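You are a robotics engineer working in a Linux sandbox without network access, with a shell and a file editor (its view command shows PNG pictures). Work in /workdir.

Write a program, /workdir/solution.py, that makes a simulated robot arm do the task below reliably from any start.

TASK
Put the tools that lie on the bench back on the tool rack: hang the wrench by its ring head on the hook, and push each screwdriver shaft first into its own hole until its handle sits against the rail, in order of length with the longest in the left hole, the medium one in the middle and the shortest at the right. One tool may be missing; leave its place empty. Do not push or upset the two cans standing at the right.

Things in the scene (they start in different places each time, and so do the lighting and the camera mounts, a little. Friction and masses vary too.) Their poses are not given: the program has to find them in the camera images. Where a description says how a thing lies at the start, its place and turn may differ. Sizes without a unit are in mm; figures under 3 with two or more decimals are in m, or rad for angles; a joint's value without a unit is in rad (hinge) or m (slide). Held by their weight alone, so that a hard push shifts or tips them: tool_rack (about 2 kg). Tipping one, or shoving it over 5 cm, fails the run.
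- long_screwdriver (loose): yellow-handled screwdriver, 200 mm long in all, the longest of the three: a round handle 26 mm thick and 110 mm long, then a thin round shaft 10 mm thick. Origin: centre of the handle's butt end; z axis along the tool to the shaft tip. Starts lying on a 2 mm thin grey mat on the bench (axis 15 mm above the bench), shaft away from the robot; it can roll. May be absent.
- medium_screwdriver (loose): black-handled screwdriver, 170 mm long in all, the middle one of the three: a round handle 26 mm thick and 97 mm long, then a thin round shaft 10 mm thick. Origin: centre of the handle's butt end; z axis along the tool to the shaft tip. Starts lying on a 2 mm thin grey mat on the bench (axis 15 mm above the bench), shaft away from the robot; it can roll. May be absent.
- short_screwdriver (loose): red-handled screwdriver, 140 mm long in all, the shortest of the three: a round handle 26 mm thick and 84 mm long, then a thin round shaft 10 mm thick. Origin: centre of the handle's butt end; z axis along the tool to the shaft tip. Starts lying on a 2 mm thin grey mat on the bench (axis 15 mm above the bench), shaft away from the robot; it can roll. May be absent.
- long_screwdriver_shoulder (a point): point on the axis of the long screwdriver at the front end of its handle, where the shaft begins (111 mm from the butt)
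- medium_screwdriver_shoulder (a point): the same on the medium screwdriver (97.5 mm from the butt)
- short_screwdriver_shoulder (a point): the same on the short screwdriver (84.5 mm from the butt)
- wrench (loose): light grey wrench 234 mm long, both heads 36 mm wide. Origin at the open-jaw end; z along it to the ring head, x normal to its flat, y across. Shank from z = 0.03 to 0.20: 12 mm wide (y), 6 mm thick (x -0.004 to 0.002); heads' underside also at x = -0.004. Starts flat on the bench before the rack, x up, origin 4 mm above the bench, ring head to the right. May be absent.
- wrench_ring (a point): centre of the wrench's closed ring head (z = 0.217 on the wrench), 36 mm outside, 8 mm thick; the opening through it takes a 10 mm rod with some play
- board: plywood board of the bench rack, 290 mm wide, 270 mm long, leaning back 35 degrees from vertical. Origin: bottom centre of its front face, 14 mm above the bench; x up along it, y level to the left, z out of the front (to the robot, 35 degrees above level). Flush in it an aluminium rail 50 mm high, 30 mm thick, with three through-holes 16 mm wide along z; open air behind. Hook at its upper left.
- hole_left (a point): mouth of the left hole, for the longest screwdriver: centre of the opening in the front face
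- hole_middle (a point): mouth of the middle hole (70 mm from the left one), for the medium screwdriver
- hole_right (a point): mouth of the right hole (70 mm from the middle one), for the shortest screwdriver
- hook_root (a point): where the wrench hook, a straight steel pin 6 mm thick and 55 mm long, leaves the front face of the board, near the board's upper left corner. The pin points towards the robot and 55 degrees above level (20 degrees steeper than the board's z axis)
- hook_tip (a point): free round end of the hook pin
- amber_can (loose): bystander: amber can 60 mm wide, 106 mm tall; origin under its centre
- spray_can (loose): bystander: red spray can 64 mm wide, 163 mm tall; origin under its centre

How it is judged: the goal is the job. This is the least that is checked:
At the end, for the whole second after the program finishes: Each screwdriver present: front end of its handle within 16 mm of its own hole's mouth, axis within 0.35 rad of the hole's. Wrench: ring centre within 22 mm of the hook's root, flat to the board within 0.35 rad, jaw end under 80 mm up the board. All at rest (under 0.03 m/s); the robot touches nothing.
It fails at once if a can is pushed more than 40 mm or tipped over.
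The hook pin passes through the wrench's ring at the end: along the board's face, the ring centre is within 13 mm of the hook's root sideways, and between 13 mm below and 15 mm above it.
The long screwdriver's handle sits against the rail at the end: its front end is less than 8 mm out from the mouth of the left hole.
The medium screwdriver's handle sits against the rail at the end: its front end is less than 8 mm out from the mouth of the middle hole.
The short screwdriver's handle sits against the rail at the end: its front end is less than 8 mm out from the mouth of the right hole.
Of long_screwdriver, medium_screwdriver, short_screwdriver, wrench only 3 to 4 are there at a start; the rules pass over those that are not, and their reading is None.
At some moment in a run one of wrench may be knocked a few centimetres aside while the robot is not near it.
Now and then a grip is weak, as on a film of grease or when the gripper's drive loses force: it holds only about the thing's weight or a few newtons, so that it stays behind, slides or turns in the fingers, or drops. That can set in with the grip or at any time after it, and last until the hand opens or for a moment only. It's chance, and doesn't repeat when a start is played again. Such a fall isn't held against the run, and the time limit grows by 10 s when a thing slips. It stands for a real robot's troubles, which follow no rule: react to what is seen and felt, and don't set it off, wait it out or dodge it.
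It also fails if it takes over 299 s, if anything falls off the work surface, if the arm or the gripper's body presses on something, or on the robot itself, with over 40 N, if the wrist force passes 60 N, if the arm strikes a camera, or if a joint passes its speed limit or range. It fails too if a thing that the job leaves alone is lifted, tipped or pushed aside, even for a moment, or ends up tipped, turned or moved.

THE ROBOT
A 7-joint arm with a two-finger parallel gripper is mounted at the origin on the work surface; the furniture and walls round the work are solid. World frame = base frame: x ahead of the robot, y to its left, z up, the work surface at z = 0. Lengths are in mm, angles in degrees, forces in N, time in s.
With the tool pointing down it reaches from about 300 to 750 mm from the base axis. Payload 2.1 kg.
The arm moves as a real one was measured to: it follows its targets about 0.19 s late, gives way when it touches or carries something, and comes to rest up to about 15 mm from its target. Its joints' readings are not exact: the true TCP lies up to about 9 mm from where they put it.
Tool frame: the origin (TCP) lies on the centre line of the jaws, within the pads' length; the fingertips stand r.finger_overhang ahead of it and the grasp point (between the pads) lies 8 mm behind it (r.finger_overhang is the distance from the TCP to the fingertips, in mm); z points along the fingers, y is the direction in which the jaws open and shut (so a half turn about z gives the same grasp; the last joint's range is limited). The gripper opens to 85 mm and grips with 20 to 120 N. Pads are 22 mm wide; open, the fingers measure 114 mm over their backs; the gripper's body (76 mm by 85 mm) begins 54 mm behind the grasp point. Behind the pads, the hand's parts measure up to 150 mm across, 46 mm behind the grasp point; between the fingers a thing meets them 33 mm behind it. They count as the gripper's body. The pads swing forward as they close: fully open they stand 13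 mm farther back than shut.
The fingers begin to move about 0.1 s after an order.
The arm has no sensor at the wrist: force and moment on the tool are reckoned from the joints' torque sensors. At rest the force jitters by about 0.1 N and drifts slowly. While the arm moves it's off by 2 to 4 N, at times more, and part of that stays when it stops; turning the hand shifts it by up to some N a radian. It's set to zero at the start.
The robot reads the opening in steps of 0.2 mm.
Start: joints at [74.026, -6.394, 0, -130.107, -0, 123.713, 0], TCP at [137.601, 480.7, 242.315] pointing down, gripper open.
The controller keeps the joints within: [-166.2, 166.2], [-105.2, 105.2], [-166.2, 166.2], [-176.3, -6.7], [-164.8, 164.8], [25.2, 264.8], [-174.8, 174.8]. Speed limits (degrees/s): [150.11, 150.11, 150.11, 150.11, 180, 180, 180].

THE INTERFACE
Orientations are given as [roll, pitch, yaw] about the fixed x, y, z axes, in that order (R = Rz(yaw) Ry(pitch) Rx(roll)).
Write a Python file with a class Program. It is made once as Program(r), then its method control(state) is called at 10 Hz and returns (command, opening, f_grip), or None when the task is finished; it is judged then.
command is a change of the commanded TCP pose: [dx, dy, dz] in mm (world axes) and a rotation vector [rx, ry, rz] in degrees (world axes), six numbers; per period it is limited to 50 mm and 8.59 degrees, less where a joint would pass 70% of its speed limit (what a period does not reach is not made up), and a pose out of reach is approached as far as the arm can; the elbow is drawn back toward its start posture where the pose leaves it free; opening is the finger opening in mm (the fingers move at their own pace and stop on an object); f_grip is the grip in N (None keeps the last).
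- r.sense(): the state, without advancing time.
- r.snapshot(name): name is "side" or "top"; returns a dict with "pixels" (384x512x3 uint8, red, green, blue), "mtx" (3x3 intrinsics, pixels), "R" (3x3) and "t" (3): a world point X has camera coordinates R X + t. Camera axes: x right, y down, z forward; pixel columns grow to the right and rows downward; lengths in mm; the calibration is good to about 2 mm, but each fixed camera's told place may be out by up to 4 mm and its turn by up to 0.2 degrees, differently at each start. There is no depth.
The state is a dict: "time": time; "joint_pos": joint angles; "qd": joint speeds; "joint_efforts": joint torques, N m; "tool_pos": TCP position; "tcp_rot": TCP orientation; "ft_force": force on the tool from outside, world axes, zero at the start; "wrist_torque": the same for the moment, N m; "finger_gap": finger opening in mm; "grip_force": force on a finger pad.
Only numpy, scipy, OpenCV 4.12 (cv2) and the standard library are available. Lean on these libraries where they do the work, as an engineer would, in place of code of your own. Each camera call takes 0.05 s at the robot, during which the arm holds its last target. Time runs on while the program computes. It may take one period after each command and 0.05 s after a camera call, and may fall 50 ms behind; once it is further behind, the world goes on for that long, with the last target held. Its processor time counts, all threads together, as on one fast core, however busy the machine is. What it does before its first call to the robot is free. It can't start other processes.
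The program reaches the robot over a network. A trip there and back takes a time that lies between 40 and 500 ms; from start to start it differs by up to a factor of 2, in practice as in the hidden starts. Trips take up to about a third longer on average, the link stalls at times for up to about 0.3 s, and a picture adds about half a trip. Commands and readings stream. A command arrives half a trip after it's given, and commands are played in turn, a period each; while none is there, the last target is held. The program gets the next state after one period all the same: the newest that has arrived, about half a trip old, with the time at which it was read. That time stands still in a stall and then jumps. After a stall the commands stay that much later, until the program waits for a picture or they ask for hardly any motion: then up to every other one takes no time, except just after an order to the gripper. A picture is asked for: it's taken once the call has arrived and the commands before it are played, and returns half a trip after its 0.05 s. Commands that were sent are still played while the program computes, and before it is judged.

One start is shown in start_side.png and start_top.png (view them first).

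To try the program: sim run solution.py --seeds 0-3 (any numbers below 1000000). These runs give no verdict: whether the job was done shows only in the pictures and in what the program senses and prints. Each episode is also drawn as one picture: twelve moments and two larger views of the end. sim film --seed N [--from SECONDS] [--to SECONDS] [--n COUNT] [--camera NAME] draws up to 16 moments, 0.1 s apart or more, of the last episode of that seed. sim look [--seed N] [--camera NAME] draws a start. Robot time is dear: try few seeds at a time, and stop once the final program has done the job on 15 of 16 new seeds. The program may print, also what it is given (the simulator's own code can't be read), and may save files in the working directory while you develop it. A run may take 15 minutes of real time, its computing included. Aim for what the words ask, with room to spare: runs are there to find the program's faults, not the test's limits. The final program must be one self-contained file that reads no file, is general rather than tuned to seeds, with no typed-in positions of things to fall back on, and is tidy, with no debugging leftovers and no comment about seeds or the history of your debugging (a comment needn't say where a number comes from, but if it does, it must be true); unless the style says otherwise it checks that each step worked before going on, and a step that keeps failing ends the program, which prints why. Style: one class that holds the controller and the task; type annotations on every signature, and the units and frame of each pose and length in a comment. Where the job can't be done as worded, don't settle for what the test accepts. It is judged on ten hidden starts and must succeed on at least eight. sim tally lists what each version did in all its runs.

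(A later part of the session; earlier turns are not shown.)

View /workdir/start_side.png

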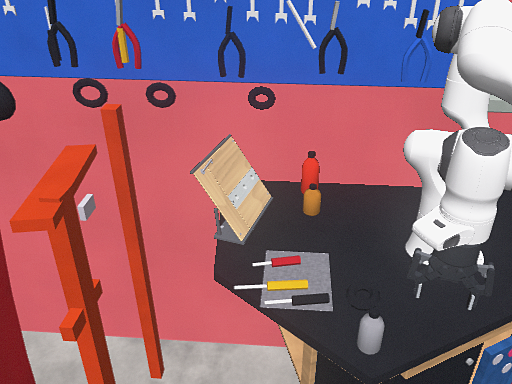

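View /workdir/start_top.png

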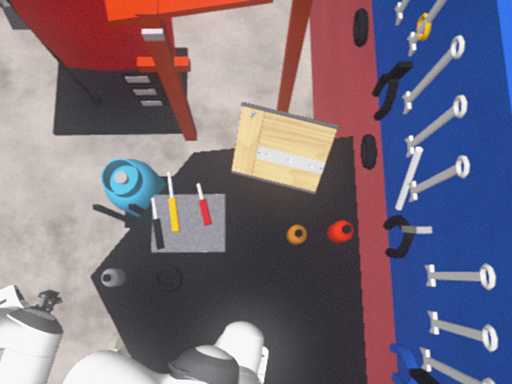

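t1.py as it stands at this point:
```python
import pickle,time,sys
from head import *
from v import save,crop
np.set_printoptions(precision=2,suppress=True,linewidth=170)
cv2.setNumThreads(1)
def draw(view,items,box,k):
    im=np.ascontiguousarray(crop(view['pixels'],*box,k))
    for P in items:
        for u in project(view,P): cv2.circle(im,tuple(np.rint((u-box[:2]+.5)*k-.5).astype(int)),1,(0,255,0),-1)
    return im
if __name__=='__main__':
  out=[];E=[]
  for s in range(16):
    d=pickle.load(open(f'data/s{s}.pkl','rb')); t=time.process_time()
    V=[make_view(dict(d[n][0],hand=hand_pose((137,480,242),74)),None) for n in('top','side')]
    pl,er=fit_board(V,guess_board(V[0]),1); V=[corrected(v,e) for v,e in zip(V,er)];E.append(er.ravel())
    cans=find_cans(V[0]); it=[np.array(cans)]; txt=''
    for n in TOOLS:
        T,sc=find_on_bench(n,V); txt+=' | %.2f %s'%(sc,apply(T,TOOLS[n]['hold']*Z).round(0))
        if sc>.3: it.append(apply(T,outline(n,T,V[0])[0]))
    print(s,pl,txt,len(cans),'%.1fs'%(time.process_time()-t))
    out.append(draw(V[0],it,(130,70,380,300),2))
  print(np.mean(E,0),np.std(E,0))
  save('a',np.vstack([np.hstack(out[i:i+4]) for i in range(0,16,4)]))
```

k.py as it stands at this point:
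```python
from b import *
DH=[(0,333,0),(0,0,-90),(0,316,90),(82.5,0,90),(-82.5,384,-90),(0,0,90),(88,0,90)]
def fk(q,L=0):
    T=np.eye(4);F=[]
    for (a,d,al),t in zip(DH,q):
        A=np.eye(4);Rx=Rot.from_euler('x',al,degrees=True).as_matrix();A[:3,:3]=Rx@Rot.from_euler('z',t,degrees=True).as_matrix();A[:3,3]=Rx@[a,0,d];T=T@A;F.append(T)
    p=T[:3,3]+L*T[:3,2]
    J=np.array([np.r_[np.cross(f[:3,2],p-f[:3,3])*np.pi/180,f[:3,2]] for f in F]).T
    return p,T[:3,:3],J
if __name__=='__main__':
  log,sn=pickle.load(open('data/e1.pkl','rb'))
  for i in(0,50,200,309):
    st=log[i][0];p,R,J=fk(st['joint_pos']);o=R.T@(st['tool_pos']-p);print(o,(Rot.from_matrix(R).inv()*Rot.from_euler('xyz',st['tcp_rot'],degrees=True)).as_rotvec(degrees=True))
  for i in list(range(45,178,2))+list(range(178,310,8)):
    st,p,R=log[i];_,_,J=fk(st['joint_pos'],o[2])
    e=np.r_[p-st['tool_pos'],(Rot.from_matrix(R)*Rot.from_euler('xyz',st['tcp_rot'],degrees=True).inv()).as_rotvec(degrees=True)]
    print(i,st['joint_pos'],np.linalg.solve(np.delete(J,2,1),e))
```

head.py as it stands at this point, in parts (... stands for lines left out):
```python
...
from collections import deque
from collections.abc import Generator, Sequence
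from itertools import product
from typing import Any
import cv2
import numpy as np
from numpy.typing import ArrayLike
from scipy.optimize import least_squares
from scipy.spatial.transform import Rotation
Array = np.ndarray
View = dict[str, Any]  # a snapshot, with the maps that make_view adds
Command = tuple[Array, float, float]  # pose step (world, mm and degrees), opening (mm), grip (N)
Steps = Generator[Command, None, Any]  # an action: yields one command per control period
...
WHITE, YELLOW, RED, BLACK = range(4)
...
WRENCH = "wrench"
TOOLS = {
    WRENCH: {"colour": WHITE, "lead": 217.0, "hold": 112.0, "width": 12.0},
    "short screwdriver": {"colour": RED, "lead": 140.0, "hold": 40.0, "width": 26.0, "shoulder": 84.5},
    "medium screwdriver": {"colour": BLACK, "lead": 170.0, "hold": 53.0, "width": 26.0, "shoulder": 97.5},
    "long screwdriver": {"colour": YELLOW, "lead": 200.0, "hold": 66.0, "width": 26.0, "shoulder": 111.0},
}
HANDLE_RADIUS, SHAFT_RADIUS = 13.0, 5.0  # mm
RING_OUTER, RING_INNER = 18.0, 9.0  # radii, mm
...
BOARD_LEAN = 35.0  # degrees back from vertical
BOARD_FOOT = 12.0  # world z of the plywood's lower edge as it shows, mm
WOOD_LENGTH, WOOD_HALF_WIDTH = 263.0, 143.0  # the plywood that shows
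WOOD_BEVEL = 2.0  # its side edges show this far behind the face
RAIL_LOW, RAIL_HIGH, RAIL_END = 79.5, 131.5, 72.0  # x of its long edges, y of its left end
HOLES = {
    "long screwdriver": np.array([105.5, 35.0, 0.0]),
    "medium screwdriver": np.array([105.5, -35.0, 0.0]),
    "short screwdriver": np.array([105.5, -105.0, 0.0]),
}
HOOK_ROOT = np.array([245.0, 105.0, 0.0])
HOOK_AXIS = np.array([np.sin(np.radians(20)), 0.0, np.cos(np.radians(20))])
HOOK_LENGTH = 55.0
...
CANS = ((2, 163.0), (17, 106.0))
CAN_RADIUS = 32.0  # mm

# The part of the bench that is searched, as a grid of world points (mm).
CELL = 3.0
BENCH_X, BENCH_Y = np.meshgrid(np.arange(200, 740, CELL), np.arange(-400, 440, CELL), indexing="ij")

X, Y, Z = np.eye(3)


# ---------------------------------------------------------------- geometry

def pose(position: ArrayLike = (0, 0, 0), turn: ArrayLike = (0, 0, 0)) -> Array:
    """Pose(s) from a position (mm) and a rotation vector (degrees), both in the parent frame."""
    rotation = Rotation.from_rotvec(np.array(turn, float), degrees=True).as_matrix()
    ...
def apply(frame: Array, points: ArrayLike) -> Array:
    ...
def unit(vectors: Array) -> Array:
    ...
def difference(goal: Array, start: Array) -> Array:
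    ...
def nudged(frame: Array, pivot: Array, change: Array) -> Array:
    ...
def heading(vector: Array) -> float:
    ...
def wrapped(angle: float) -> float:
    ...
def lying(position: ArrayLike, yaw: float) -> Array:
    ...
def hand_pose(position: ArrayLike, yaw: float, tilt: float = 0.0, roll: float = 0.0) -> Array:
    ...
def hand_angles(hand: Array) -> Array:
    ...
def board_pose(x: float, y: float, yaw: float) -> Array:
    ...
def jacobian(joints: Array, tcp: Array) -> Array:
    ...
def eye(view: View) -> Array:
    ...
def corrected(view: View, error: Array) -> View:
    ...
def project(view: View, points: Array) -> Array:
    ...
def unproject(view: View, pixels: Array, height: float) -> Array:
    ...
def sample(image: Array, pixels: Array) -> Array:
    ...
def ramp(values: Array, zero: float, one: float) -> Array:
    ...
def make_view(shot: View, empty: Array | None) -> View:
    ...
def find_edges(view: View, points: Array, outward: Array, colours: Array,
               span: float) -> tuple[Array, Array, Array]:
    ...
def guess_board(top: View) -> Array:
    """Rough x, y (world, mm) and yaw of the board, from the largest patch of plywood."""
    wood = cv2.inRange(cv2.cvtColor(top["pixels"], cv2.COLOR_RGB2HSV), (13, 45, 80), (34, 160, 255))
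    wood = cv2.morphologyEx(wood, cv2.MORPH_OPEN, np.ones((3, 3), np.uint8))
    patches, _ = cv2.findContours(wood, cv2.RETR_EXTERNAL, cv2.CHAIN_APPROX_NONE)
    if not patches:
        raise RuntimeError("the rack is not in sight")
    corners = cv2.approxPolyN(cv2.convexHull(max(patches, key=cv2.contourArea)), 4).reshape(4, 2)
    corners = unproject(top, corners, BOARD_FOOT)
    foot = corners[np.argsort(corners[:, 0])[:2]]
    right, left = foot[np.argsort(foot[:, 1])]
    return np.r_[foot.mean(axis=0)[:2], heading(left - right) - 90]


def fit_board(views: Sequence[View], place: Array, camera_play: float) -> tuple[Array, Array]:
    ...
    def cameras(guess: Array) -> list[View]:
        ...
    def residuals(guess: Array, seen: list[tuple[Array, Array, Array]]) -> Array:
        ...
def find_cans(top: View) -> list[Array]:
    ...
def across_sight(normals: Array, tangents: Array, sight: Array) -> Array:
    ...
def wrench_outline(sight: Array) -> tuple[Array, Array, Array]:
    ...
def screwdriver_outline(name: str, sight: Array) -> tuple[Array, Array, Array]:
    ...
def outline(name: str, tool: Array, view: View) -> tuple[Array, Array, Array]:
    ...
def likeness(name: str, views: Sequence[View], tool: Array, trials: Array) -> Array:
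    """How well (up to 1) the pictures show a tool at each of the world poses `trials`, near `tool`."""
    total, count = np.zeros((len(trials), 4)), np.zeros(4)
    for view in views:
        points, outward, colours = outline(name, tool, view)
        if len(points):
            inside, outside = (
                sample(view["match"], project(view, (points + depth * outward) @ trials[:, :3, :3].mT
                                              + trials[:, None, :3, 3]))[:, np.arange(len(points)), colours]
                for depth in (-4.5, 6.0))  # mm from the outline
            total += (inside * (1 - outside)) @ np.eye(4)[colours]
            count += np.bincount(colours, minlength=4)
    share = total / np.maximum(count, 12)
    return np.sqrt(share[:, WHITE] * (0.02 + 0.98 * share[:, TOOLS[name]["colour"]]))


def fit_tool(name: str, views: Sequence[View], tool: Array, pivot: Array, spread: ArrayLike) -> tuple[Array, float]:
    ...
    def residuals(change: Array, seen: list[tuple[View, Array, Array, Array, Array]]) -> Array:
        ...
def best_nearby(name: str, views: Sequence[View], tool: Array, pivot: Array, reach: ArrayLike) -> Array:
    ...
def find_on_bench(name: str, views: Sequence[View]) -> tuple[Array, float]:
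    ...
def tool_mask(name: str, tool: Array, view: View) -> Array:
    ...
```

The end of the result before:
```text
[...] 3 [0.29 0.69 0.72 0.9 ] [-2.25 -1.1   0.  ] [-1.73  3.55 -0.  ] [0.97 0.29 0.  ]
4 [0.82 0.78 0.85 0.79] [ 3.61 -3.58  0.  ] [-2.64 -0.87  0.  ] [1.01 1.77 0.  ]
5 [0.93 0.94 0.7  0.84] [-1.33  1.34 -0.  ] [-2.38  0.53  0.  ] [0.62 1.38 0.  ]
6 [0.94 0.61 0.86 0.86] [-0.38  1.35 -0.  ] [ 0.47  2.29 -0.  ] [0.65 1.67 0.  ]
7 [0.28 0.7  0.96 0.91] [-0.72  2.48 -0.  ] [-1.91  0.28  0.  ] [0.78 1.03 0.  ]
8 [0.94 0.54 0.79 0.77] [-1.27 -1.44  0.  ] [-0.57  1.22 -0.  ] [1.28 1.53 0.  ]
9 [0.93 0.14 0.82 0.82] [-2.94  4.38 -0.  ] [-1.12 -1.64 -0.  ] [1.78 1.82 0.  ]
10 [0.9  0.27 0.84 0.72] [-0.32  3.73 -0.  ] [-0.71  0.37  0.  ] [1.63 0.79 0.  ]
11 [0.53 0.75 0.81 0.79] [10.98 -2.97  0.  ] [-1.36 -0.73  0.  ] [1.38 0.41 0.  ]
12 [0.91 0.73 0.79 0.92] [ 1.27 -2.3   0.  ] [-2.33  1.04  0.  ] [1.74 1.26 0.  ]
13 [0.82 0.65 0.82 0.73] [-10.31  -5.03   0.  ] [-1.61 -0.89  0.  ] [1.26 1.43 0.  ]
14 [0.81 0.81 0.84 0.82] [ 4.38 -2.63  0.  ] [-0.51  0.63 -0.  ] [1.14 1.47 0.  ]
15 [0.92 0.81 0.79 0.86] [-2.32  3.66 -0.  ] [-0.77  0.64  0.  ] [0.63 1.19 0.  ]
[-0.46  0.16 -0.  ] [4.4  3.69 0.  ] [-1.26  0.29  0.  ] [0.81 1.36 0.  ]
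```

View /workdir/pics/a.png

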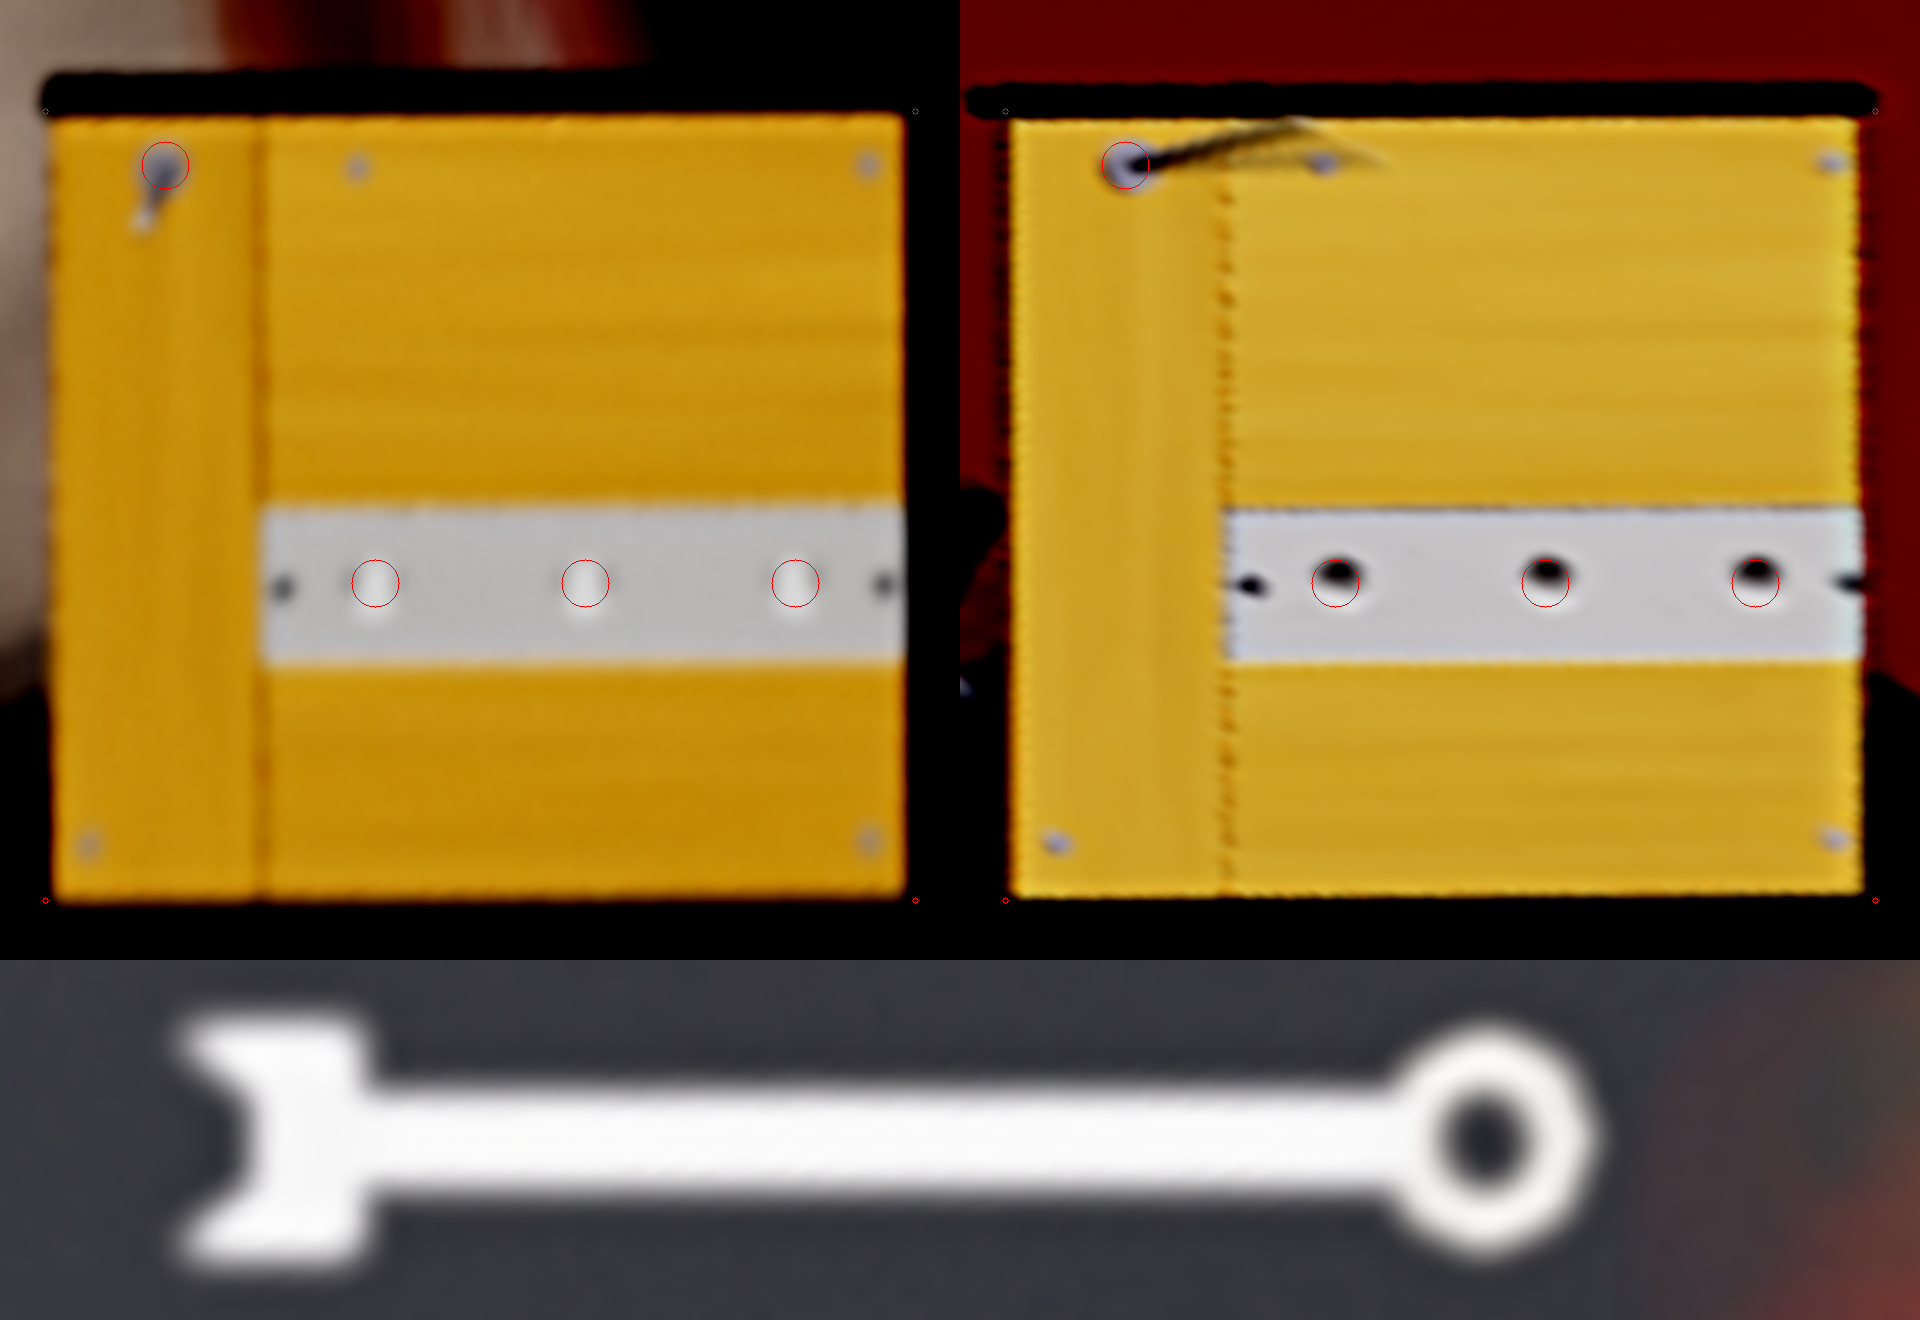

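```bash
cd /workdir; sed -i 's/105\.5, /104.8, /' head.py; python3 - <<'E'
s=open('head.py').read()
s=s.replace('''    return np.sqrt(share[:, WHITE] * (0.02 + 0.98 * share[:, TOOLS[name]["colour"]]))
''','''    if name == WRENCH:
        return share[:, WHITE]
    return np.sqrt((0.2 + 0.8 * share[:, WHITE]) * (0.02 + 0.98 * share[:, TOOLS[name]["colour"]]))
''')
s=s.replace('''X, Y, Z = np.eye(3)
''','''PERIOD = 0.1  # s
LAG = 4  # periods from a command to the reading that shows it carried out
JOINT_STEP = 5.5  # most that a joint is asked to turn in a period, degrees
GRIP = 70.0  # N
TOUCH = 5.5  # change of force that counts as contact, N
FINGER = 14.5  # thickness of a finger, mm
SEEN = 0.4  # likeness from which a tool counts as seen
TRIES = 6  # per tool
# Tilted much farther forward than this (degrees), the hand lines up with the forearm: a singularity.
HANG_TILT = 20.0

X, Y, Z = np.eye(3)
''')
open('head.py','w').write(s)
E
cat > tail.py <<'E'


def without(views: Sequence[View], name: str, tool: Array) -> list[View]:
    """The views with a tool at a world pose blanked, so that it is not taken for another."""
    return [{**view, "match": view["match"] * (1 - tool_mask(name, tool, view))[..., None]} for view in views]


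def racked_pose(name: str, board: Array) -> tuple[Array, Array]:
    """World pose of a tool in its place, and its point (tool frame, mm) that the rack holds."""
    if name == WRENCH:
        anchor = TOOLS[name]["lead"] * Z
        return board @ lying(HOOK_ROOT + (-4, 0, 5), 0) @ pose(-anchor), anchor
    anchor = TOOLS[name]["shoulder"] * Z
    return board @ pose(HOLES[name], 180 * X) @ pose(-anchor), anchor


def find_on_rack(name: str, views: Sequence[View], board: Array) -> tuple[Array, float]:
    """The likeliest world pose of a tool on its hook or at any depth in its hole, and its likeness."""
    tool, anchor = racked_pose(name, board)
    if name == WRENCH:
        start = best_nearby(name, views, tool, anchor, (3, 3, 3, 12, 0, 0))
        return fit_tool(name, views, start, anchor, (3, 3, 3, 5, 3, 1))
    half_shaft = 0.5 * (TOOLS[name]["lead"] - anchor[2])
    half_in = nudged(tool, anchor, np.array([0, 0, 0, 0, 6.0, 0])) @ pose((5 - half_shaft) * Z)
    start = best_nearby(name, views, half_in, anchor + half_shaft * Z, (3, 0, half_shaft - 5, 6, 9, 0))
    return fit_tool(name, views, start, anchor, (3, 3, 5, 5, 5, 0.01))


# ---------------------------------------------------------------- controller and task

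class Program:
    """Looks, picks a tool, measures it in the hand, places it by feel, and looks again.

    Each action is a generator of commands; one that fails raises RuntimeError.
    """

    def __init__(self, r: Any) -> None:
        self.r = r
        self.state: dict[str, Any] = {"time": -1.0}
        self.fresh = True  # whether the state is newer than the one before
        self.hand = np.eye(4)  # world pose of the hand, as the joints give it
        self.read(r.sense())
        self.home = self.hand  # world pose in which the arm hides nothing from the cameras
        self.goal = self.hand  # world pose the hand should have
        self.sent = self.hand  # world pose commanded so far
        self.trail = deque([self.hand], maxlen=LAG + 1)  # the last goals
        self.bias = np.zeros(6)  # added to the goal against sag and friction (world, mm and degrees)
        self.error = np.zeros(6)  # of the work point (world, mm and degrees)
        self.opening = 85.0  # mm
        self.grip = GRIP  # N
        self.holding: str | None = None
        self.held = np.eye(4)  # pose of the held tool in the hand frame
        self.camera_errors = np.zeros((2, 6))  # top, side (world, mm and degrees)
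        self.empty: list[Array | None] = [None, None]  # each camera's scene without tools
        self.board = np.eye(4)  # world pose
        self.cans: list[Array] = []  # centres of their tops (world, mm)
        self.names: list[str] = []  # the tools that are there
        self.loose: dict[str, Array] = {}  # world poses of the tools on the bench
        self.racked: dict[str, Array] = {}  # world poses of the tools on the rack
        self.steps = self.task()

    def control(self, state: dict[str, Any]) -> Command | None:
        """The next command, or None at the end."""
        self.read(state)
        try:
            return next(self.steps, None)
        except RuntimeError as reason:
            print(f"Stopped: {reason}.")
            return None

    def read(self, state: dict[str, Any]) -> None:
        """Take in a state of the robot."""
        self.fresh = state["time"] > self.state["time"]
        self.state = state
        turn = Rotation.from_euler("xyz", state["tcp_rot"], degrees=True).as_rotvec(degrees=True)
        self.hand = pose(state["tool_pos"], turn)

    def say(self, text: str) -> None:
        """Print a line with the robot's time."""
        print(f"{self.state['time']:5.1f} s  {text}")

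    # ------------------------------------------------------------ task

    def task(self) -> Steps:
        """Work on the first tool that is not in its place until the cameras show all in place."""
        self.first_survey()
        tries = dict.fromkeys(self.names, 0)
        while todo := [name for name in self.names if name not in self.racked or self.sticks_out(name)]:
            workable = [name for name in todo if tries[name] < TRIES]
            if not workable:
                raise RuntimeError(f"not in place after {TRIES} tries: {', '.join(todo)}")
            name = workable[0]
            tries[name] += 1
            try:
                if name in self.racked:
                    yield from self.press_home(name)
                else:
                    yield from self.pick(name)
                    yield from self.hang() if name == WRENCH else self.insert(name)
            except RuntimeError as reason:
                self.say(f"{name}: {reason}")
                yield from self.recover()
            yield from self.park()
            self.survey()
        self.say(f"On the rack: {', '.join(self.names)}.")

    def pick(self, name: str) -> Steps:
        """Straddle a tool, feel for the bench, grip the tool and lift it."""
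        if name not in self.loose:
            raise RuntimeError("not in sight")
        tool = self.loose[name]
        grasp, self.opening = self.plan_grasp(name, tool)
        self.grip = GRIP
        yield from self.move(pose((190 if self.near_cans(tool) else 120) * Z) @ grasp)
        _, side = self.look()
        if likeness(name, [side], tool, best_nearby(name, [side], tool, 0 * Z, (0, 3, 3, 0, 0, 0))[None]) < 0.25:
            raise RuntimeError("no longer lies where it was seen")
        yield from self.move(pose((16 if name == WRENCH else 30) * Z) @ grasp, 130)
        yield from self.settle(1.0, along=-Z)
        touched = yield from self.push(-Z, self.hand[2, 3] + 8, 16)
        if not touched or self.hand[2, 3] > 22:
            raise RuntimeError("the fingers did not come down on the bench beside it")
        # The pads swing forward as they close, so they need a little room.
        self.goal = pose((2.0 if name == WRENCH else 5.0) * Z) @ self.goal
        yield from self.wait(3)
        self.opening = 0.0
        yield from self.wait(10)
        if abs(self.state["finger_gap"] - TOOLS[name]["width"]) > 5:
            raise RuntimeError(f"the fingers closed to {self.state['finger_gap']:.0f} mm")
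        self.holding, self.held = name, self.centred(name, tool)
        yield from self.move(pose(45 * Z) @ self.goal, 60)
        if self.near_cans(tool):
            yield from self.move(pose(150 * Z) @ self.goal, 130)

    def hang(self) -> Steps:
        """Thread the wrench's ring on the hook, slide it to the root and let go."""
        axis = self.board[:3, :3] @ HOOK_AXIS
        tip = apply(self.board, HOOK_ROOT) + HOOK_LENGTH * axis  # world, mm
        ahead = unit(self.board[:3, 0] * (1, 1, 0))
        attitude = hand_pose((0, 0, 0), heading(ahead), HANG_TILT)
        yield from self.move(self.bringing(tip - 150 * ahead - 20 * Z, attitude), 150)
        yield from self.measure_held(first=True)
        if abs((attitude @ self.held)[:3, 0] @ axis) < np.cos(np.radians(25)):
            raise RuntimeError("it has turned too far in the fingers")
        hover = tip + 22 * axis
        yield from self.move(self.bringing(hover + 15 * axis, attitude), 130)
        for up, left in ((0, 0), (0, 0), (4, 0), (-4, 0), (0, 4), (0, -4)):  # mm across the pin
            aim = hover + up * np.cross(self.board[:3, 1], axis) + left * self.board[:3, 1]
            yield from self.line_up(aim, -axis)
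            yield from self.push(-axis, (self.work_point() - tip) @ axis + 12, 12, steer=True)
            if (self.work_point() - tip) @ axis < -9:
                break
            self.say("wrench: the ring met the end of the hook")
            yield from self.move(pose(22 * axis) @ self.goal, 50)
        else:
            raise RuntimeError("the ring does not go on the hook")
        yield from self.push(-axis, (self.work_point() - tip) @ axis + HOOK_LENGTH - 13, 18, give=True)
        yield from self.release(36)
        yield from self.move(pose(-70 * self.goal[:3, 2]) @ self.goal, 100)

    def insert(self, name: str) -> Steps:
        """Push the held screwdriver into its hole until the handle meets the rail, and let go."""
        up, left, out = self.board[:3, :3].T
        mouth = apply(self.board, HOLES[name])  # world, mm
        # At the hole the arm hides the tool from the top camera, so it is first shown in front of the rack.
        ahead = unit(up * (1, 1, 0))
        show = self.board[:3, 3] - 150 * ahead + 80 * left + 120 * Z
        yield from self.move(hand_pose((*show[:2], max(show[2], self.goal[2, 3])), heading(ahead), 12), 150)
        yield from self.measure_held(first=True)
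        yield from self.move(self.bringing(mouth + 45 * out + 50 * up, self.attitude()), 150)
        yield from self.move(self.bringing(mouth + 40 * out, self.attitude()), 100)
        for rise, shift in ((0, 0), (0, 4), (0, -4), (4, 0), (-4, 0), (0, 8), (0, -8)):  # mm along the rail's face
            yield from self.line_up(mouth + 20 * out + rise * up + shift * left, -out)
            yield from self.push(-out, (self.work_point() - mouth) @ out + 12, 12, steer=True)
            if (self.work_point() - mouth) @ out < -9:
                break
            self.say(f"{name}: the tip met the rail")
            yield from self.move(pose(20 * out) @ self.goal, 50)
        else:
            raise RuntimeError("the tip does not find the hole")
        shaft = TOOLS[name]["lead"] - TOOLS[name]["shoulder"]
        yield from self.push(-out, (self.work_point() - mouth) @ out + shaft - 14, 25, 9.0, give=True)
        yield from self.push(-out, (self.work_point() - mouth) @ out + shaft + 6, 12, 7.0, give=True)
        yield from self.release(48)
        yield from self.move(pose(60 * up + 30 * out) @ self.goal, 100)

    def press_home(self, name: str) -> Steps:
        """Push on the butt of a screwdriver that sticks out of its hole, with the fingers shut."""
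        up, _, out = self.board[:3, :3].T
        tool = self.racked[name]
        axis = unit(tool[:3, 2] - out)
        start = hand_pose(tool[:3, 3] - 30 * axis, heading(up), -20)
        self.opening = 0.0
        yield from self.move(pose(90 * Z) @ start)
        yield from self.move(start, 100)
        yield from self.settle(1.5, along=axis)
        yield from self.push(axis, 30 + self.standoff(name), 15, 8.0)
        yield from self.move(pose(-20 * axis) @ self.goal, 60)

    def recover(self) -> Steps:
        """After a failed step: lay down a tool that is still held, and free the fingers."""
        try:
            if self.holding:
                yield from self.lay_down(self.holding)
        except RuntimeError as reason:
            self.say(f"while laying it down: {reason}")
        yield from self.release(max(self.opening, min(self.state["finger_gap"] + 20, 85), 45))

    def lay_down(self, name: str) -> Steps:
        """Lower the held tool on to a free part of the bench in front of the rack."""
        up, left, out = self.board[:3, :3].T
        ahead = unit(up * (1, 1, 0))
        yield from self.move(pose(30 * out) @ self.goal, 100)
        tilt = np.clip(np.degrees(np.arctan2(self.held[2, 2], self.held[0, 2])), -35, 10)
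        hands = [hand_pose(self.board[:3, 3] - 165 * ahead + shift * left, heading(ahead), tilt)
                 for shift in range(0, 121, 20)]
        spine = np.linspace(0, TOOLS[name]["lead"], 9)[:, None] * Z
        rooms = [self.clearance(name, apply(hand @ self.held, spine) + 10 * Z, 0) for hand in hands]
        spot = hands[int(np.argmax(rooms))]
        lowest = min(apply(spot @ self.held, spine)[:, 2].min(), 0)  # world z, mm
        yield from self.move(pose(max(self.goal[2, 3], 60 - lowest) * Z) @ spot, 150)
        yield from self.move(pose((40 - lowest) * Z) @ spot, 100)
        self.grip = 20.0  # lets a tool that hangs askew turn level against the bench
        yield from self.settle(3.0)
        yield from self.push(-Z, self.hand[2, 3] - 14, 25, 12.0)

    def release(self, opening: float) -> Steps:
        """Open the fingers to `opening` (mm) and let the tool come to rest."""
        self.holding = None
        yield from self.wait(3)
        self.opening = opening
        yield from self.wait(8)

    def park(self) -> Steps:
        """Rise above the cans and leave the cameras' view of the work."""
        rise = self.home[2, 3] - 30 - self.goal[2, 3]
        if rise > 10:
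            yield from self.move(pose(rise * Z) @ self.goal)
        yield from self.move(self.home, 300)
        yield from self.wait(3)

    # ------------------------------------------------------------ seeing

    def look(self) -> list[View]:
        """Fresh views from the top and the side camera."""
        return [corrected(make_view({**self.r.snapshot(camera), "hand": self.hand}, empty), error)
                for camera, empty, error in zip(("top", "side"), self.empty, self.camera_errors)]

    def first_survey(self) -> None:
        """Find the rack, the cans and the tools, and register the two cameras on the rack."""
        views = self.look()
        place, self.camera_errors = fit_board(views, guess_board(views[0]), 1.0)
        self.board = board_pose(*place)
        views = [corrected(view, error) for view, error in zip(views, self.camera_errors)]
        self.cans = find_cans(views[0])
        self.find_loose(list(TOOLS), views, SEEN)
        self.names = [name for name in TOOLS if name in self.loose]
        self.say(f"On the bench: {', '.join(self.names)}.")
        if len(self.names) < len(TOOLS) - 1:
            raise RuntimeError("more than one tool is not in sight")
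        self.empty = [
            cv2.inpaint(view["pixels"], sum(tool_mask(name, tool, view) for name, tool in self.loose.items()),
                        3, cv2.INPAINT_NS) for view in views]

    def survey(self) -> None:
        """See where the rack and each tool are now."""
        views = self.look()
        place, _ = fit_board(views, np.r_[self.board[:2, 3], heading(self.board[:3, 0])], 0.01)
        if abs(apply(board_pose(*place) - self.board, [HOOK_ROOT, *HOLES.values()])).max() > 1.0:
            self.board = board_pose(*place)
        self.racked = {}
        for name in self.names:
            tool, score = find_on_rack(name, views, self.board)
            if score > SEEN:
                self.racked[name] = tool
                views = without(views, name, tool)
        self.find_loose([name for name in self.names if name not in self.racked], views, 0.75 * SEEN)

    def find_loose(self, names: list[str], views: list[View], least: float) -> None:
        """Find these tools on the bench; the black one, which is the hardest to tell, last."""
        self.loose = {}
        for _, name in sorted((TOOLS[name]["colour"], name) for name in names):
            tool, score = find_on_bench(name, views)
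            if score > least:
                self.loose[name] = tool
                views = without(views, name, tool)

    def measure_held(self, first: bool = False) -> Steps:
        """Measure the tool's pose in the hand, which also takes up the error of the joints' readings.

        Returns how far (mm) that moved the work point.
        """
        name = self.holding
        yield from self.come_to_rest()
        views = self.look()
        expected = self.hand @ self.held
        pivot = apply(np.linalg.inv(self.held), (0, 0, 0)) * Z
        spread = (5, 5, 8, 1.0, 6, 2 if name == WRENCH else 0.01) if first else (2, 0.7, 2, 0.1, 1, 0.01)
        near = best_nearby(name, views, expected, pivot, (9, 9, 9, 0, 3, 0) if first else (3, 0, 3, 0, 0, 0))
        tool, score = fit_tool(name, views, near, pivot, spread)
        # A weak grip lets the tool slide along its length and turn between the pads.
        far = best_nearby(name, views, tool, pivot, (3, 0, 45, 0, 90, 0))
        if abs(difference(far, tool)).max() > 4:
            slipped, slipped_score = fit_tool(name, views, far, pivot, (5, spread[1], 8, spread[3], 6, 0.01))
            if slipped_score > score + 0.05:
                tool, score = slipped, slipped_score
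        if score < 0.75 * SEEN:
            raise RuntimeError("not seen in the fingers")
        before = self.work_point()
        self.held = np.linalg.inv(self.hand) @ tool
        return float(np.linalg.norm(self.work_point() - before))

    def standoff(self, name: str) -> float:
        """How far (mm) the shoulder of a screwdriver in its hole is from the rail."""
        return float(apply(np.linalg.inv(self.board) @ self.racked[name], TOOLS[name]["shoulder"] * Z)[2])

    def sticks_out(self, name: str) -> bool:
        """Whether a tool on the rack is a screwdriver that is not pushed home."""
        return name != WRENCH and self.standoff(name) > 5.5

    # ------------------------------------------------------------ planning

    def near_cans(self, tool: Array) -> bool:
        """Whether a tool at this world pose has to be lifted above the cans before it is carried."""
        return any(np.linalg.norm((can - apply(tool, 110 * Z))[:2]) < 230 for can in self.cans)

    def clearance(self, name: str, centres: Array, radii: ArrayLike) -> float:
        """The least gap (mm) from balls (world, mm) to the cans, the board and the loose tools but `name`."""
        local = apply(np.linalg.inv(self.board), centres)
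        gaps = [np.linalg.norm(local - np.clip(local, (-15, -148, -30), (270, 148, 0)), axis=1)]
        for can in self.cans:
            above = np.maximum(centres[:, 2] + CAN_RADIUS - can[2], 0)
            gaps.append(np.linalg.norm(np.c_[(centres - can)[:, :2], above], axis=1) - CAN_RADIUS)
        for other in self.loose.keys() - {name}:
            local = apply(np.linalg.inv(self.loose[other]), centres)
            lead = TOOLS[other]["lead"]
            for length, radius in ((lead, SHAFT_RADIUS), (TOOLS[other].get("shoulder", lead), HANDLE_RADIUS)):
                gaps.append(np.linalg.norm(local - np.clip(local, 0, length * Z), axis=1) - radius)
        return float((np.array(gaps) - radii).min())

    def plan_grasp(self, name: str, tool: Array) -> tuple[Array, float]:
        """The hand's world pose and opening (mm) for gripping a tool at a world pose, clear of all else."""
        spec, options = TOOLS[name], []
        # The tilt in the fingers keeps the wrist off its singularity at the hook, and off the board at the holes.
        tilts, slides = ((-22, -12, 0), (0, -15, 15, -30, 30)) if name == WRENCH else ((8, 3), (0, -12, -24))
        for tilt, slide, play in product(tilts, slides, (14, 11, 8, 6)):
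            centre = apply(tool, (spec["hold"] + slide) * Z)
            bearing = heading(centre)
            yaw = bearing + np.clip(wrapped(heading(tool[:3, 2]) - bearing), -160, 160)
            hand = hand_pose((*centre[:2], 13.0), yaw, tilt)
            half = 0.5 * spec["width"] + play
            # Balls that cover the fingers, their links and the gripper: centre (hand frame) and radius, mm.
            balls = np.array([(x, side * (half + 0.5 * FINGER), -2, 0.5 * FINGER) for side in (-1, 1) for x in (-6, 6)]
                             + [(0, side * (0.5 * half + 34), -54, 20) for side in (-1, 1)]
                             + [(0, 0, -z, 46) for z in range(100, 300, 30)])
            room = self.clearance(name, apply(hand, balls[:, :3]), balls[:, 3])
            merit = min(room, play) + 0.1 * min(room, 20) - 0.08 * abs(slide) - 0.1 * abs(tilt - tilts[0])
            options.append((merit, len(options), hand, 2 * half))
        return max(options)[2:]

    def centred(self, name: str, tool: Array) -> Array:
        """Pose in the hand frame of a tool that lay at a world pose, now that the jaws have centred it."""
        along = (self.goal[:3, 3] - tool[:3, 3]) @ tool[:3, 2]
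        below = 9.0 if name == WRENCH else 0.0  # from the TCP down to the tool's axis, mm
        gripped = lying(self.hand[:3, 3] - below * Z, heading(self.hand[:3, 0])) @ pose(-along * Z)
        return np.linalg.inv(self.hand) @ gripped

    def lead(self) -> Array:
        """The work point in the hand frame (mm): the held tool's tip or ring, or else the TCP."""
        return apply(self.held, TOOLS[self.holding]["lead"] * Z) if self.holding else np.zeros(3)

    def work_point(self) -> Array:
        """Where the work point is (world, mm)."""
        return apply(self.hand, self.lead())

    def bringing(self, point: Array, attitude: Array) -> Array:
        """The hand's world pose, turned like `attitude`, that has the work point at `point` (world, mm)."""
        return pose(point - apply(attitude, self.lead())) @ attitude

    def attitude(self) -> Array:
        """A world pose of the hand that is turned right for placing the held tool."""
        yaw = heading(self.board[:3, 0])
        axis = self.held[:3, 2]
        droop = np.degrees(np.arctan2(axis[2], axis[0]))  # of the tool towards the fingertips
        if self.holding == WRENCH:
            if not -40 < droop < 8 or self.lead()[0] < 50:
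                raise RuntimeError("it has slipped too far in the fingers")
            return hand_pose((0, 0, 0), yaw, HANG_TILT)
        # With the handle against the rail, the gripper and the flange must stay clear of the board.
        handle = apply(self.held, TOOLS[self.holding]["shoulder"] * Z) @ axis
        lean = np.sin(np.radians(droop))
        if droop > 45 or handle + 62 * lean < 40 or handle + 160 * lean < 48:
            raise RuntimeError("it has slipped too far in the fingers")
        hand = hand_pose((0, 0, 0), yaw, droop - BOARD_LEAN)
        return pose(turn=np.degrees(np.cross(hand[:3, :3] @ axis, -self.board[:3, 2]))) @ hand

    # ------------------------------------------------------------ moving

    def line_up(self, point: Array, direction: Array) -> Steps:
        """Bring the work point to `point` (world, mm) by sight, ready to go along `direction` (world)."""
        yield from self.move(self.bringing(point, self.attitude()), 50)
        for _ in range(3):
            yield from self.settle(1.5, along=direction)
            moved = yield from self.measure_held()
            yield from self.move(self.bringing(point, self.attitude()), 50)
            if moved < 4:
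                yield from self.settle(0.8, along=direction)
                return
        raise RuntimeError("it keeps moving in the fingers")

    def move(self, end: Array, speed: float = 220.0) -> Steps:
        """Go in a straight line to a world pose at a mean `speed` (mm/s), slower where a joint needs it."""
        first, last = (np.r_[hand[:3, 3], hand_angles(hand)] for hand in (self.goal, end))
        span = last - first
        duration = max(np.linalg.norm(span[:3]) / speed, np.linalg.norm(span[3:]) / 45) + 0.2
        progress = 0.0
        while progress < 1:
            to_joints = np.linalg.pinv(jacobian(self.state["joint_pos"], self.hand[:3, 3]))
            for share in (1.0, 0.7, 0.5, 0.3, 0.15):
                trial = min(progress + share * PERIOD / duration, 1.0)
                now = first + span * trial**2 * (3 - 2 * trial)
                goal = hand_pose(now[:3], *now[3:])
                if abs(to_joints @ difference(goal, self.goal)).max() < JOINT_STEP:
                    break
            progress, self.goal = trial, goal
            yield from self.tick(servo=False)

    def push(self, direction: Array, distance: float, speed: float, force: float = TOUCH,
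             steer: bool = False, give: bool = False) -> Steps:
        """Advance `distance` (mm) along `direction` (world) at `speed` (mm/s); True if `force` (N) stopped it.

        With `steer` it slows down while it is off the line; with `give` it yields to sideways forces.
        """
        start, goal_start = self.work_point(), self.goal[:3, 3]
        forces = deque([self.state["ft_force"]] * 3, maxlen=25)
        touched = False
        while (self.work_point() - start) @ direction < distance and not touched:
            load = self.state["ft_force"] - np.median(forces, axis=0)
            forces.append(self.state["ft_force"])
            behind = (self.goal[:3, 3] - goal_start - self.work_point() + start) @ direction
            touched = -load @ direction > force or behind > 20 + 0.4 * speed
            if touched:
                break
            step = speed * PERIOD * direction * self.fresh
            if steer:
                step *= np.clip(1.8 - np.linalg.norm(self.error[:3]), 0.25, 1)
            if give:
                sideways = load - direction * (load @ direction)
                step += 0.1 * unit(sideways) * np.clip(np.linalg.norm(sideways) - 3, 0, 5)
            self.goal = pose(step) @ self.goal
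            yield from self.tick(along=direction)
        if touched:
            self.goal = pose(direction * (difference(self.hand, self.goal)[:3] @ direction)) @ self.goal
            self.bias[:3] -= direction * (self.bias[:3] @ direction)
        return touched

    def settle(self, tolerance: float, along: Array | None = None) -> Steps:
        """Servo the work point to within `tolerance` (mm), leaving aside the world direction `along`."""
        good = 0
        for count in range(40):
            yield from self.tick(along=along)
            close = np.linalg.norm(self.error[:3]) < tolerance and np.linalg.norm(self.error[3:]) < 1.5
            good = good + self.fresh if close and count >= LAG else 0
            if good >= 2:
                return
        if np.linalg.norm(self.error[:3]) > 6:
            raise RuntimeError("the arm does not reach its goal")

    def come_to_rest(self) -> Steps:
        """Hold the command until the hand stands still."""
        for count in range(20):
            before = self.work_point()
            yield from self.tick(servo=False)
            if count >= 1 and self.fresh and np.linalg.norm(self.work_point() - before) < 0.2:
                return

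    def wait(self, periods: int) -> Steps:
        """Hold the command for some periods."""
        for _ in range(periods):
            yield from self.tick(servo=False)

    def tick(self, servo: bool = True, along: Array | None = None) -> Steps:
        """Command the goal for one period. With `servo`, integrate the error across `along` (world)."""
        self.trail.append(self.goal)
        lead = pose(self.lead())
        self.error = difference(self.trail[0] @ lead, self.hand @ lead)
        travel = difference(self.goal, self.trail[0])
        if along is not None:
            self.error[:3] -= along * (self.error[:3] @ along)
            travel[:3] -= 0.8 * along * (travel[:3] @ along)
        if servo and self.fresh and np.linalg.norm(travel) < 3:
            # The second term crosses the dead band of the joints' friction while the error is small.
            self.bias[:3] += 0.12 * np.clip(self.error[:3], -6, 6) + 0.22 * np.clip(self.error[:3], -1, 1)
            self.bias[3:] += 0.1 * np.clip(self.error[3:] - np.clip(self.error[3:], -0.3, 0.3), -2, 2)
        target = pose(self.goal[:3, 3] + self.bias[:3], self.bias[3:]) @ pose(-self.goal[:3, 3]) @ self.goal
        step, self.sent = difference(target, self.sent), target
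        yield step, self.opening, self.grip
        if self.holding and self.state["finger_gap"] < 0.55 * TOOLS[self.holding]["width"]:
            self.holding = None
            raise RuntimeError("it slipped out of the fingers")
E
cat > devtail.py <<'E'

import pickle as _pk, time as _tm, sys as _sys
np.set_printoptions(precision=1,suppress=True,linewidth=200)
_P=Program; _ft=fit_tool; _SC=[]
def fit_tool(*a):
    o=_ft(*a); _SC.append(round(o[1],2)); return o
class Program(_P):
    def __init__(s,r):
        s.log=[];s.looks=[];s.fn='data/r_%d.pkl'%(_tm.time()*1e6);print('FILE',s.fn);super().__init__(r)
    def stack(s):
        g=s.steps;o=[]
        while g is not None: o.append(g.gi_code.co_name); g=g.gi_yieldfrom
        return '/'.join(dict.fromkeys(o[1:-1]))
    def dump(s): _pk.dump(dict(log=s.log,looks=s.looks,empty=s.empty),open(s.fn,'wb'))
    def control(s,st):
        c=super().control(st)
        s.log.append(dict(st,goal=s.goal,hand=s.hand,bias=s.bias.copy(),err=s.error.copy(),w=s.stack(),o=s.opening))
        if c is None or len(s.log)%100==0: s.dump()
        return c
    def look(s):
        v=super().look(); s.looks.append(dict(t=s.state['time'],v=[{k:x[k] for k in('pixels','mtx','R','t','hand')} for x in v],board=s.board,tools={})); return v
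    def measure_held(s,first=False):
        h=s.held;l=s.lead();_SC.clear()
        try: m=yield from super().measure_held(first)
        except RuntimeError: print('   scores',_SC); raise
        s.looks[-1].update(tools={s.holding:s.hand@s.held},prior=h,first=first)
        s.say(f'  meas {int(first)} {_SC} dlead(tool) {h[:3,:3].T@(s.lead()-l)} rot {h[:3,:3].T@difference(s.held,h)[3:]} gap {s.state["finger_gap"]:.1f} f {s.state["grip_force"]:.0f}'); return m
    def survey(s):
        _SC.clear();b=s.board;super().survey(); s.looks[-1]['tools']={**s.loose,**s.racked}
        B=np.linalg.inv(s.board)
        s.say(f'  survey {_SC[:len(s.names)]} dB {abs(difference(s.board,b)).max():.1f} '+' '.join(f'{n[:3]}{apply(B@T,racked_pose(n,s.board)[1])}{np.degrees(np.arccos(min(1,T[:3,2]@racked_pose(n,s.board)[0][:3,2]))):.0f}d' for n,T in s.racked.items())+' | '+' '.join(f'{n[:3]}{T[:2,3].round()}{heading(T[:3,2]):.0f}d' for n,T in s.loose.items()))
E
cat > go.sh <<'E'
cat head.py tail.py > solution.py; cat solution.py devtail.py > dev.py
sim run dev.py --seeds $1 > out.txt; cat out.txt | grep -v FILE; cat out.txt >> all.txt
awk '/^seed [0-9]+:/{s=$2; sub(":","",s)} /FILE/{system("mv " $2 " data/run" s ".pkl")}' out.txt
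E
cat > lg.py <<'E'
import pickle,sys,numpy as np
np.set_printoptions(precision=1,suppress=True,linewidth=200)
d=pickle.load(open(f'data/run{sys.argv[1]}.pkl','rb'));a,b,k=map(float,sys.argv[2:5])
for l in [l for l in d['log'] if a<=l['time']<=b][::int(k)]: print('%.1f'%l['time'],l['w'],l['tool_pos'],'e',l['err'][:3],'b',l['bias'][:3],'F',l['ft_force'],'%.1f %.0f'%(l['finger_gap'],l['grip_force']),l['joint_pos'].round() if len(sys.argv)>5 else '')
E
cat > sh.py <<'E'
from t1 import *
d=pickle.load(open(f'data/run{sys.argv[1]}.pkl','rb'));a,b=map(float,sys.argv[2:4]);out=[]
for L in d['looks']:
    if a<=L['t']<=b and (L['tools'] or len(sys.argv)>4):
        col=[]
        for v in L['v']:
            if 'prior' in L:
                c=np.rint(project(v,apply(list(L['tools'].values())[0],110*Z))).astype(int);box=(c[0]-48,c[1]-48,c[0]+48,c[1]+48);k=4
            else: box=(130,70,386,326);k=1.5
            im=draw(v,[apply(T,outline(n,T,v)[0]) for n,T in L['tools'].items()],box,k);cv2.putText(im,'%.1f'%L['t'],(5,20),0,.7,(0,255,255),2);col.append(im)
        out.append(np.vstack(col))
out=out[:10]
while len(out)%5: out.append(0*out[0])
save('a',np.vstack([np.hstack(out[i:i+5]) for i in range(0,len(out),5)]))
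E
cat > ik.py <<'E'
from head import *
from k import fk
np.set_printoptions(precision=0,suppress=True)
q0=np.array([74.026,-6.394,0,-130.107,0,123.713,0])
def T(q):
    p,R,J=fk(q,269.4);A=np.eye(4);A[:3,:3]=R;A[:3,3]=p;return A,J
def go(q,end,n=30):
    a,b=(np.r_[h[:3,3],hand_angles(h)] for h in(T(q)[0],end))
    for u in np.r_[np.linspace(0,1,n),np.ones(15)]:
        x=a+(b-a)*u;g=hand_pose(x[:3],*x[3:])
        for i in range(2):
            A,J=T(q);P=np.linalg.pinv(J);q=q+P@difference(g,A)-(i==0)*.1*(np.eye(7)-P@J)[:,2]*q[2]
    return q
for x,y,yaw in[(370,-128,-95),(340,-128,-125),(411,-185,-122),(440,-114,-78),(498,-69,-125),(350,-80,-70),(400,-100,-150)]:
    q=go(q0,hand_pose((x,y,200),yaw,-22));q=go(q,hand_pose((x,y,12),yaw,-22));q2=go(go(q,hand_pose((x,y,60),yaw,-22)),hand_pose((450,0,170),-20,20));print(q,q2,go(q2,hand_pose((630,-50,150),-24,20)))
for x,y,yaw in[(380,245,0),(425,72,0),(430,80,-15),(400,80,20),(413,130,-25),(430,165,25),(370,70,0)]:
    q=go(q0,hand_pose((x,y,130),yaw,8));q=go(q,hand_pose((x,y,12),yaw,8));q2=go(q,hand_pose((440,0,130),-20,12));print(q,q2,go(q2,hand_pose((560,-230,130),-20,-27)))
E
python3 ik.py
```

```text
[ -25.   13.   -1. -148.   39.  146.   34.] [  -3.  -17.    4. -160.  -19.  161.   37.] [  -4.   14.    0. -126.  -18.  158.   36.]
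[ -23.    7.   -2. -158.   64.  156.   39.] [  -3.  -17.    4. -160.  -19.  161.   38.] [  -4.   14.    0. -126.  -18.  158.   36.]
[ -29.   16.   -0. -143.   50.  151.   47.] [  -3.  -17.    3. -160.  -19.  161.   38.] [  -4.   14.    0. -126.  -18.  158.   36.]
[ -21.   21.   -1. -134.   28.  138.   33.] [  -3.  -17.    3. -160.  -19.  161.   38.] [  -4.   14.    0. -126.  -18.  158.   36.]
[ -11.   20.    1. -138.   58.  157.   60.] [   0.  -16.   -0. -160.  -22.  161.   40.] [  -4.   14.   -0. -126.  -18.  158.   36.]
[ -19.   11.   -1. -150.   29.  143.   24.] [  -4.  -17.    4. -160.  -18.  162.   37.] [  -4.   14.    0. -126.  -18.  158.   36.]
[  -9.   11.   -2. -152.   91.  165.   50.] [  -0.  -16.    1. -160.  -21.  161.   39.] [  -4.   14.   -0. -126.  -18.  158.   36.]
[  34.   14.   -3. -151.  -22.  171.   53.] [   4.  -10.   -4. -157.  -13.  158.   32.] [-20.  41.  -3. -76.   1.  91.  -3.]
[  11.   12.   -3. -156.   -9.  176.   17.] [   2.  -10.   -1. -157.  -12.  159.   31.] [-20.  41.  -2. -76.   0.  91.  -2.]
[  12.   13.   -3. -154.  -21.  173.   44.] [   2.  -10.   -1. -157.  -12.  159.   31.] [-20.  41.  -2. -76.   0.  91.  -2.]
[  13.   10.    1. -160.   15.  177.  -21.] [   2.  -10.   -2. -157.  -12.  159.   31.] [-20.  41.  -2. -76.   0.  91.  -2.]
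[  18.   12.   -3. -153.  -28.  170.   68.] [   3.  -10.   -2. -157.  -12.  159.   31.] [-20.  41.  -2. -76.   0.  91.  -3.]
[  22.   15.   -0. -151.    5.  173.   -8.] [   4.  -10.   -3. -157.  -13.  158.   32.] [-20.  41.  -2. -76.   1.  91.  -3.]
[  12.    7.   -6. -165.  -24.  180.   30.] [   1.  -10.   -1. -157.  -12.  159.   31.] [-20.  41.  -2. -76.   0.  91.  -2.]
```

```bash
cd /workdir; sed -i 's/((8, 3), (0, -12, -24))/((6,), (0, -12, -24))/' tail.py; time bash go.sh 5
```

```text
seed 5: ran (116.23 s, 4.35 s of it while the program computed)
  peaks (forces smoothed over 0.04 s; joint_speed as a share of its limit): {'wrist_N': 9.04, 'joint_speed': 0.39}
  printed:
      0.0 s  On the bench: wrench, short screwdriver, medium screwdriver, long screwdriver.
     19.3 s    meas 1 [0.81] dlead(tool) [7.7 0.8 4.1] rot [-0.2  2.1  0.9] gap 8.5 f 68
     23.5 s    meas 0 [0.71, 0.74] dlead(tool) [-2.3 -0.8 -1.5] rot [ 0.  -0.8  0. ] gap 8.5 f 69
     35.4 s    survey [0.89, 0.06, 0.07, 0.06] dB 0.0 wre[242.8 105.6   9.4]1d | lon[361. 178.]6d sho[405. 117.]-8d med[360. 235.]7d
     50.2 s    meas 1 [0.94] dlead(tool) [-2.5 -0.7 -4.2] rot [-0.  -2.1 -0. ] gap 23.6 f 69
     56.0 s    meas 0 [0.73] dlead(tool) [-2.6 -0.   3.9] rot [-0.   0.2  0. ] gap 23.6 f 69
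     58.0 s    meas 0 [0.72] dlead(tool) [ 0.5  0.  -0.1] rot [-0.   0.4  0. ] gap 23.6 f 69
     72.4 s    survey [0.85, 0.1, 0.21, 0.08] dB 34.0 wre[241.3 105.9   8.3]1d | lon[361. 178.]6d sho[ 461. -194.]-74d med[360. 235.]7d
     89.9 s    meas 1 [0.93, 0.95] dlead(tool) [-17.2  -3.6  -0.4] rot [-0.1 -6.6 -0. ] gap 23.6 f 69
     95.5 s    meas 0 [0.88] dlead(tool) [-0.  -0.3  3.4] rot [-0.  -0.4 -0. ] gap 23.6 f 69
    Stopped: the rack's outline does not fit the pictures.
seed 5 drawn, picture: /workdir/pics/film_18_5.png
1 run

real	3m39.101s
user	0m0.057s
sys	0m0.039s
```

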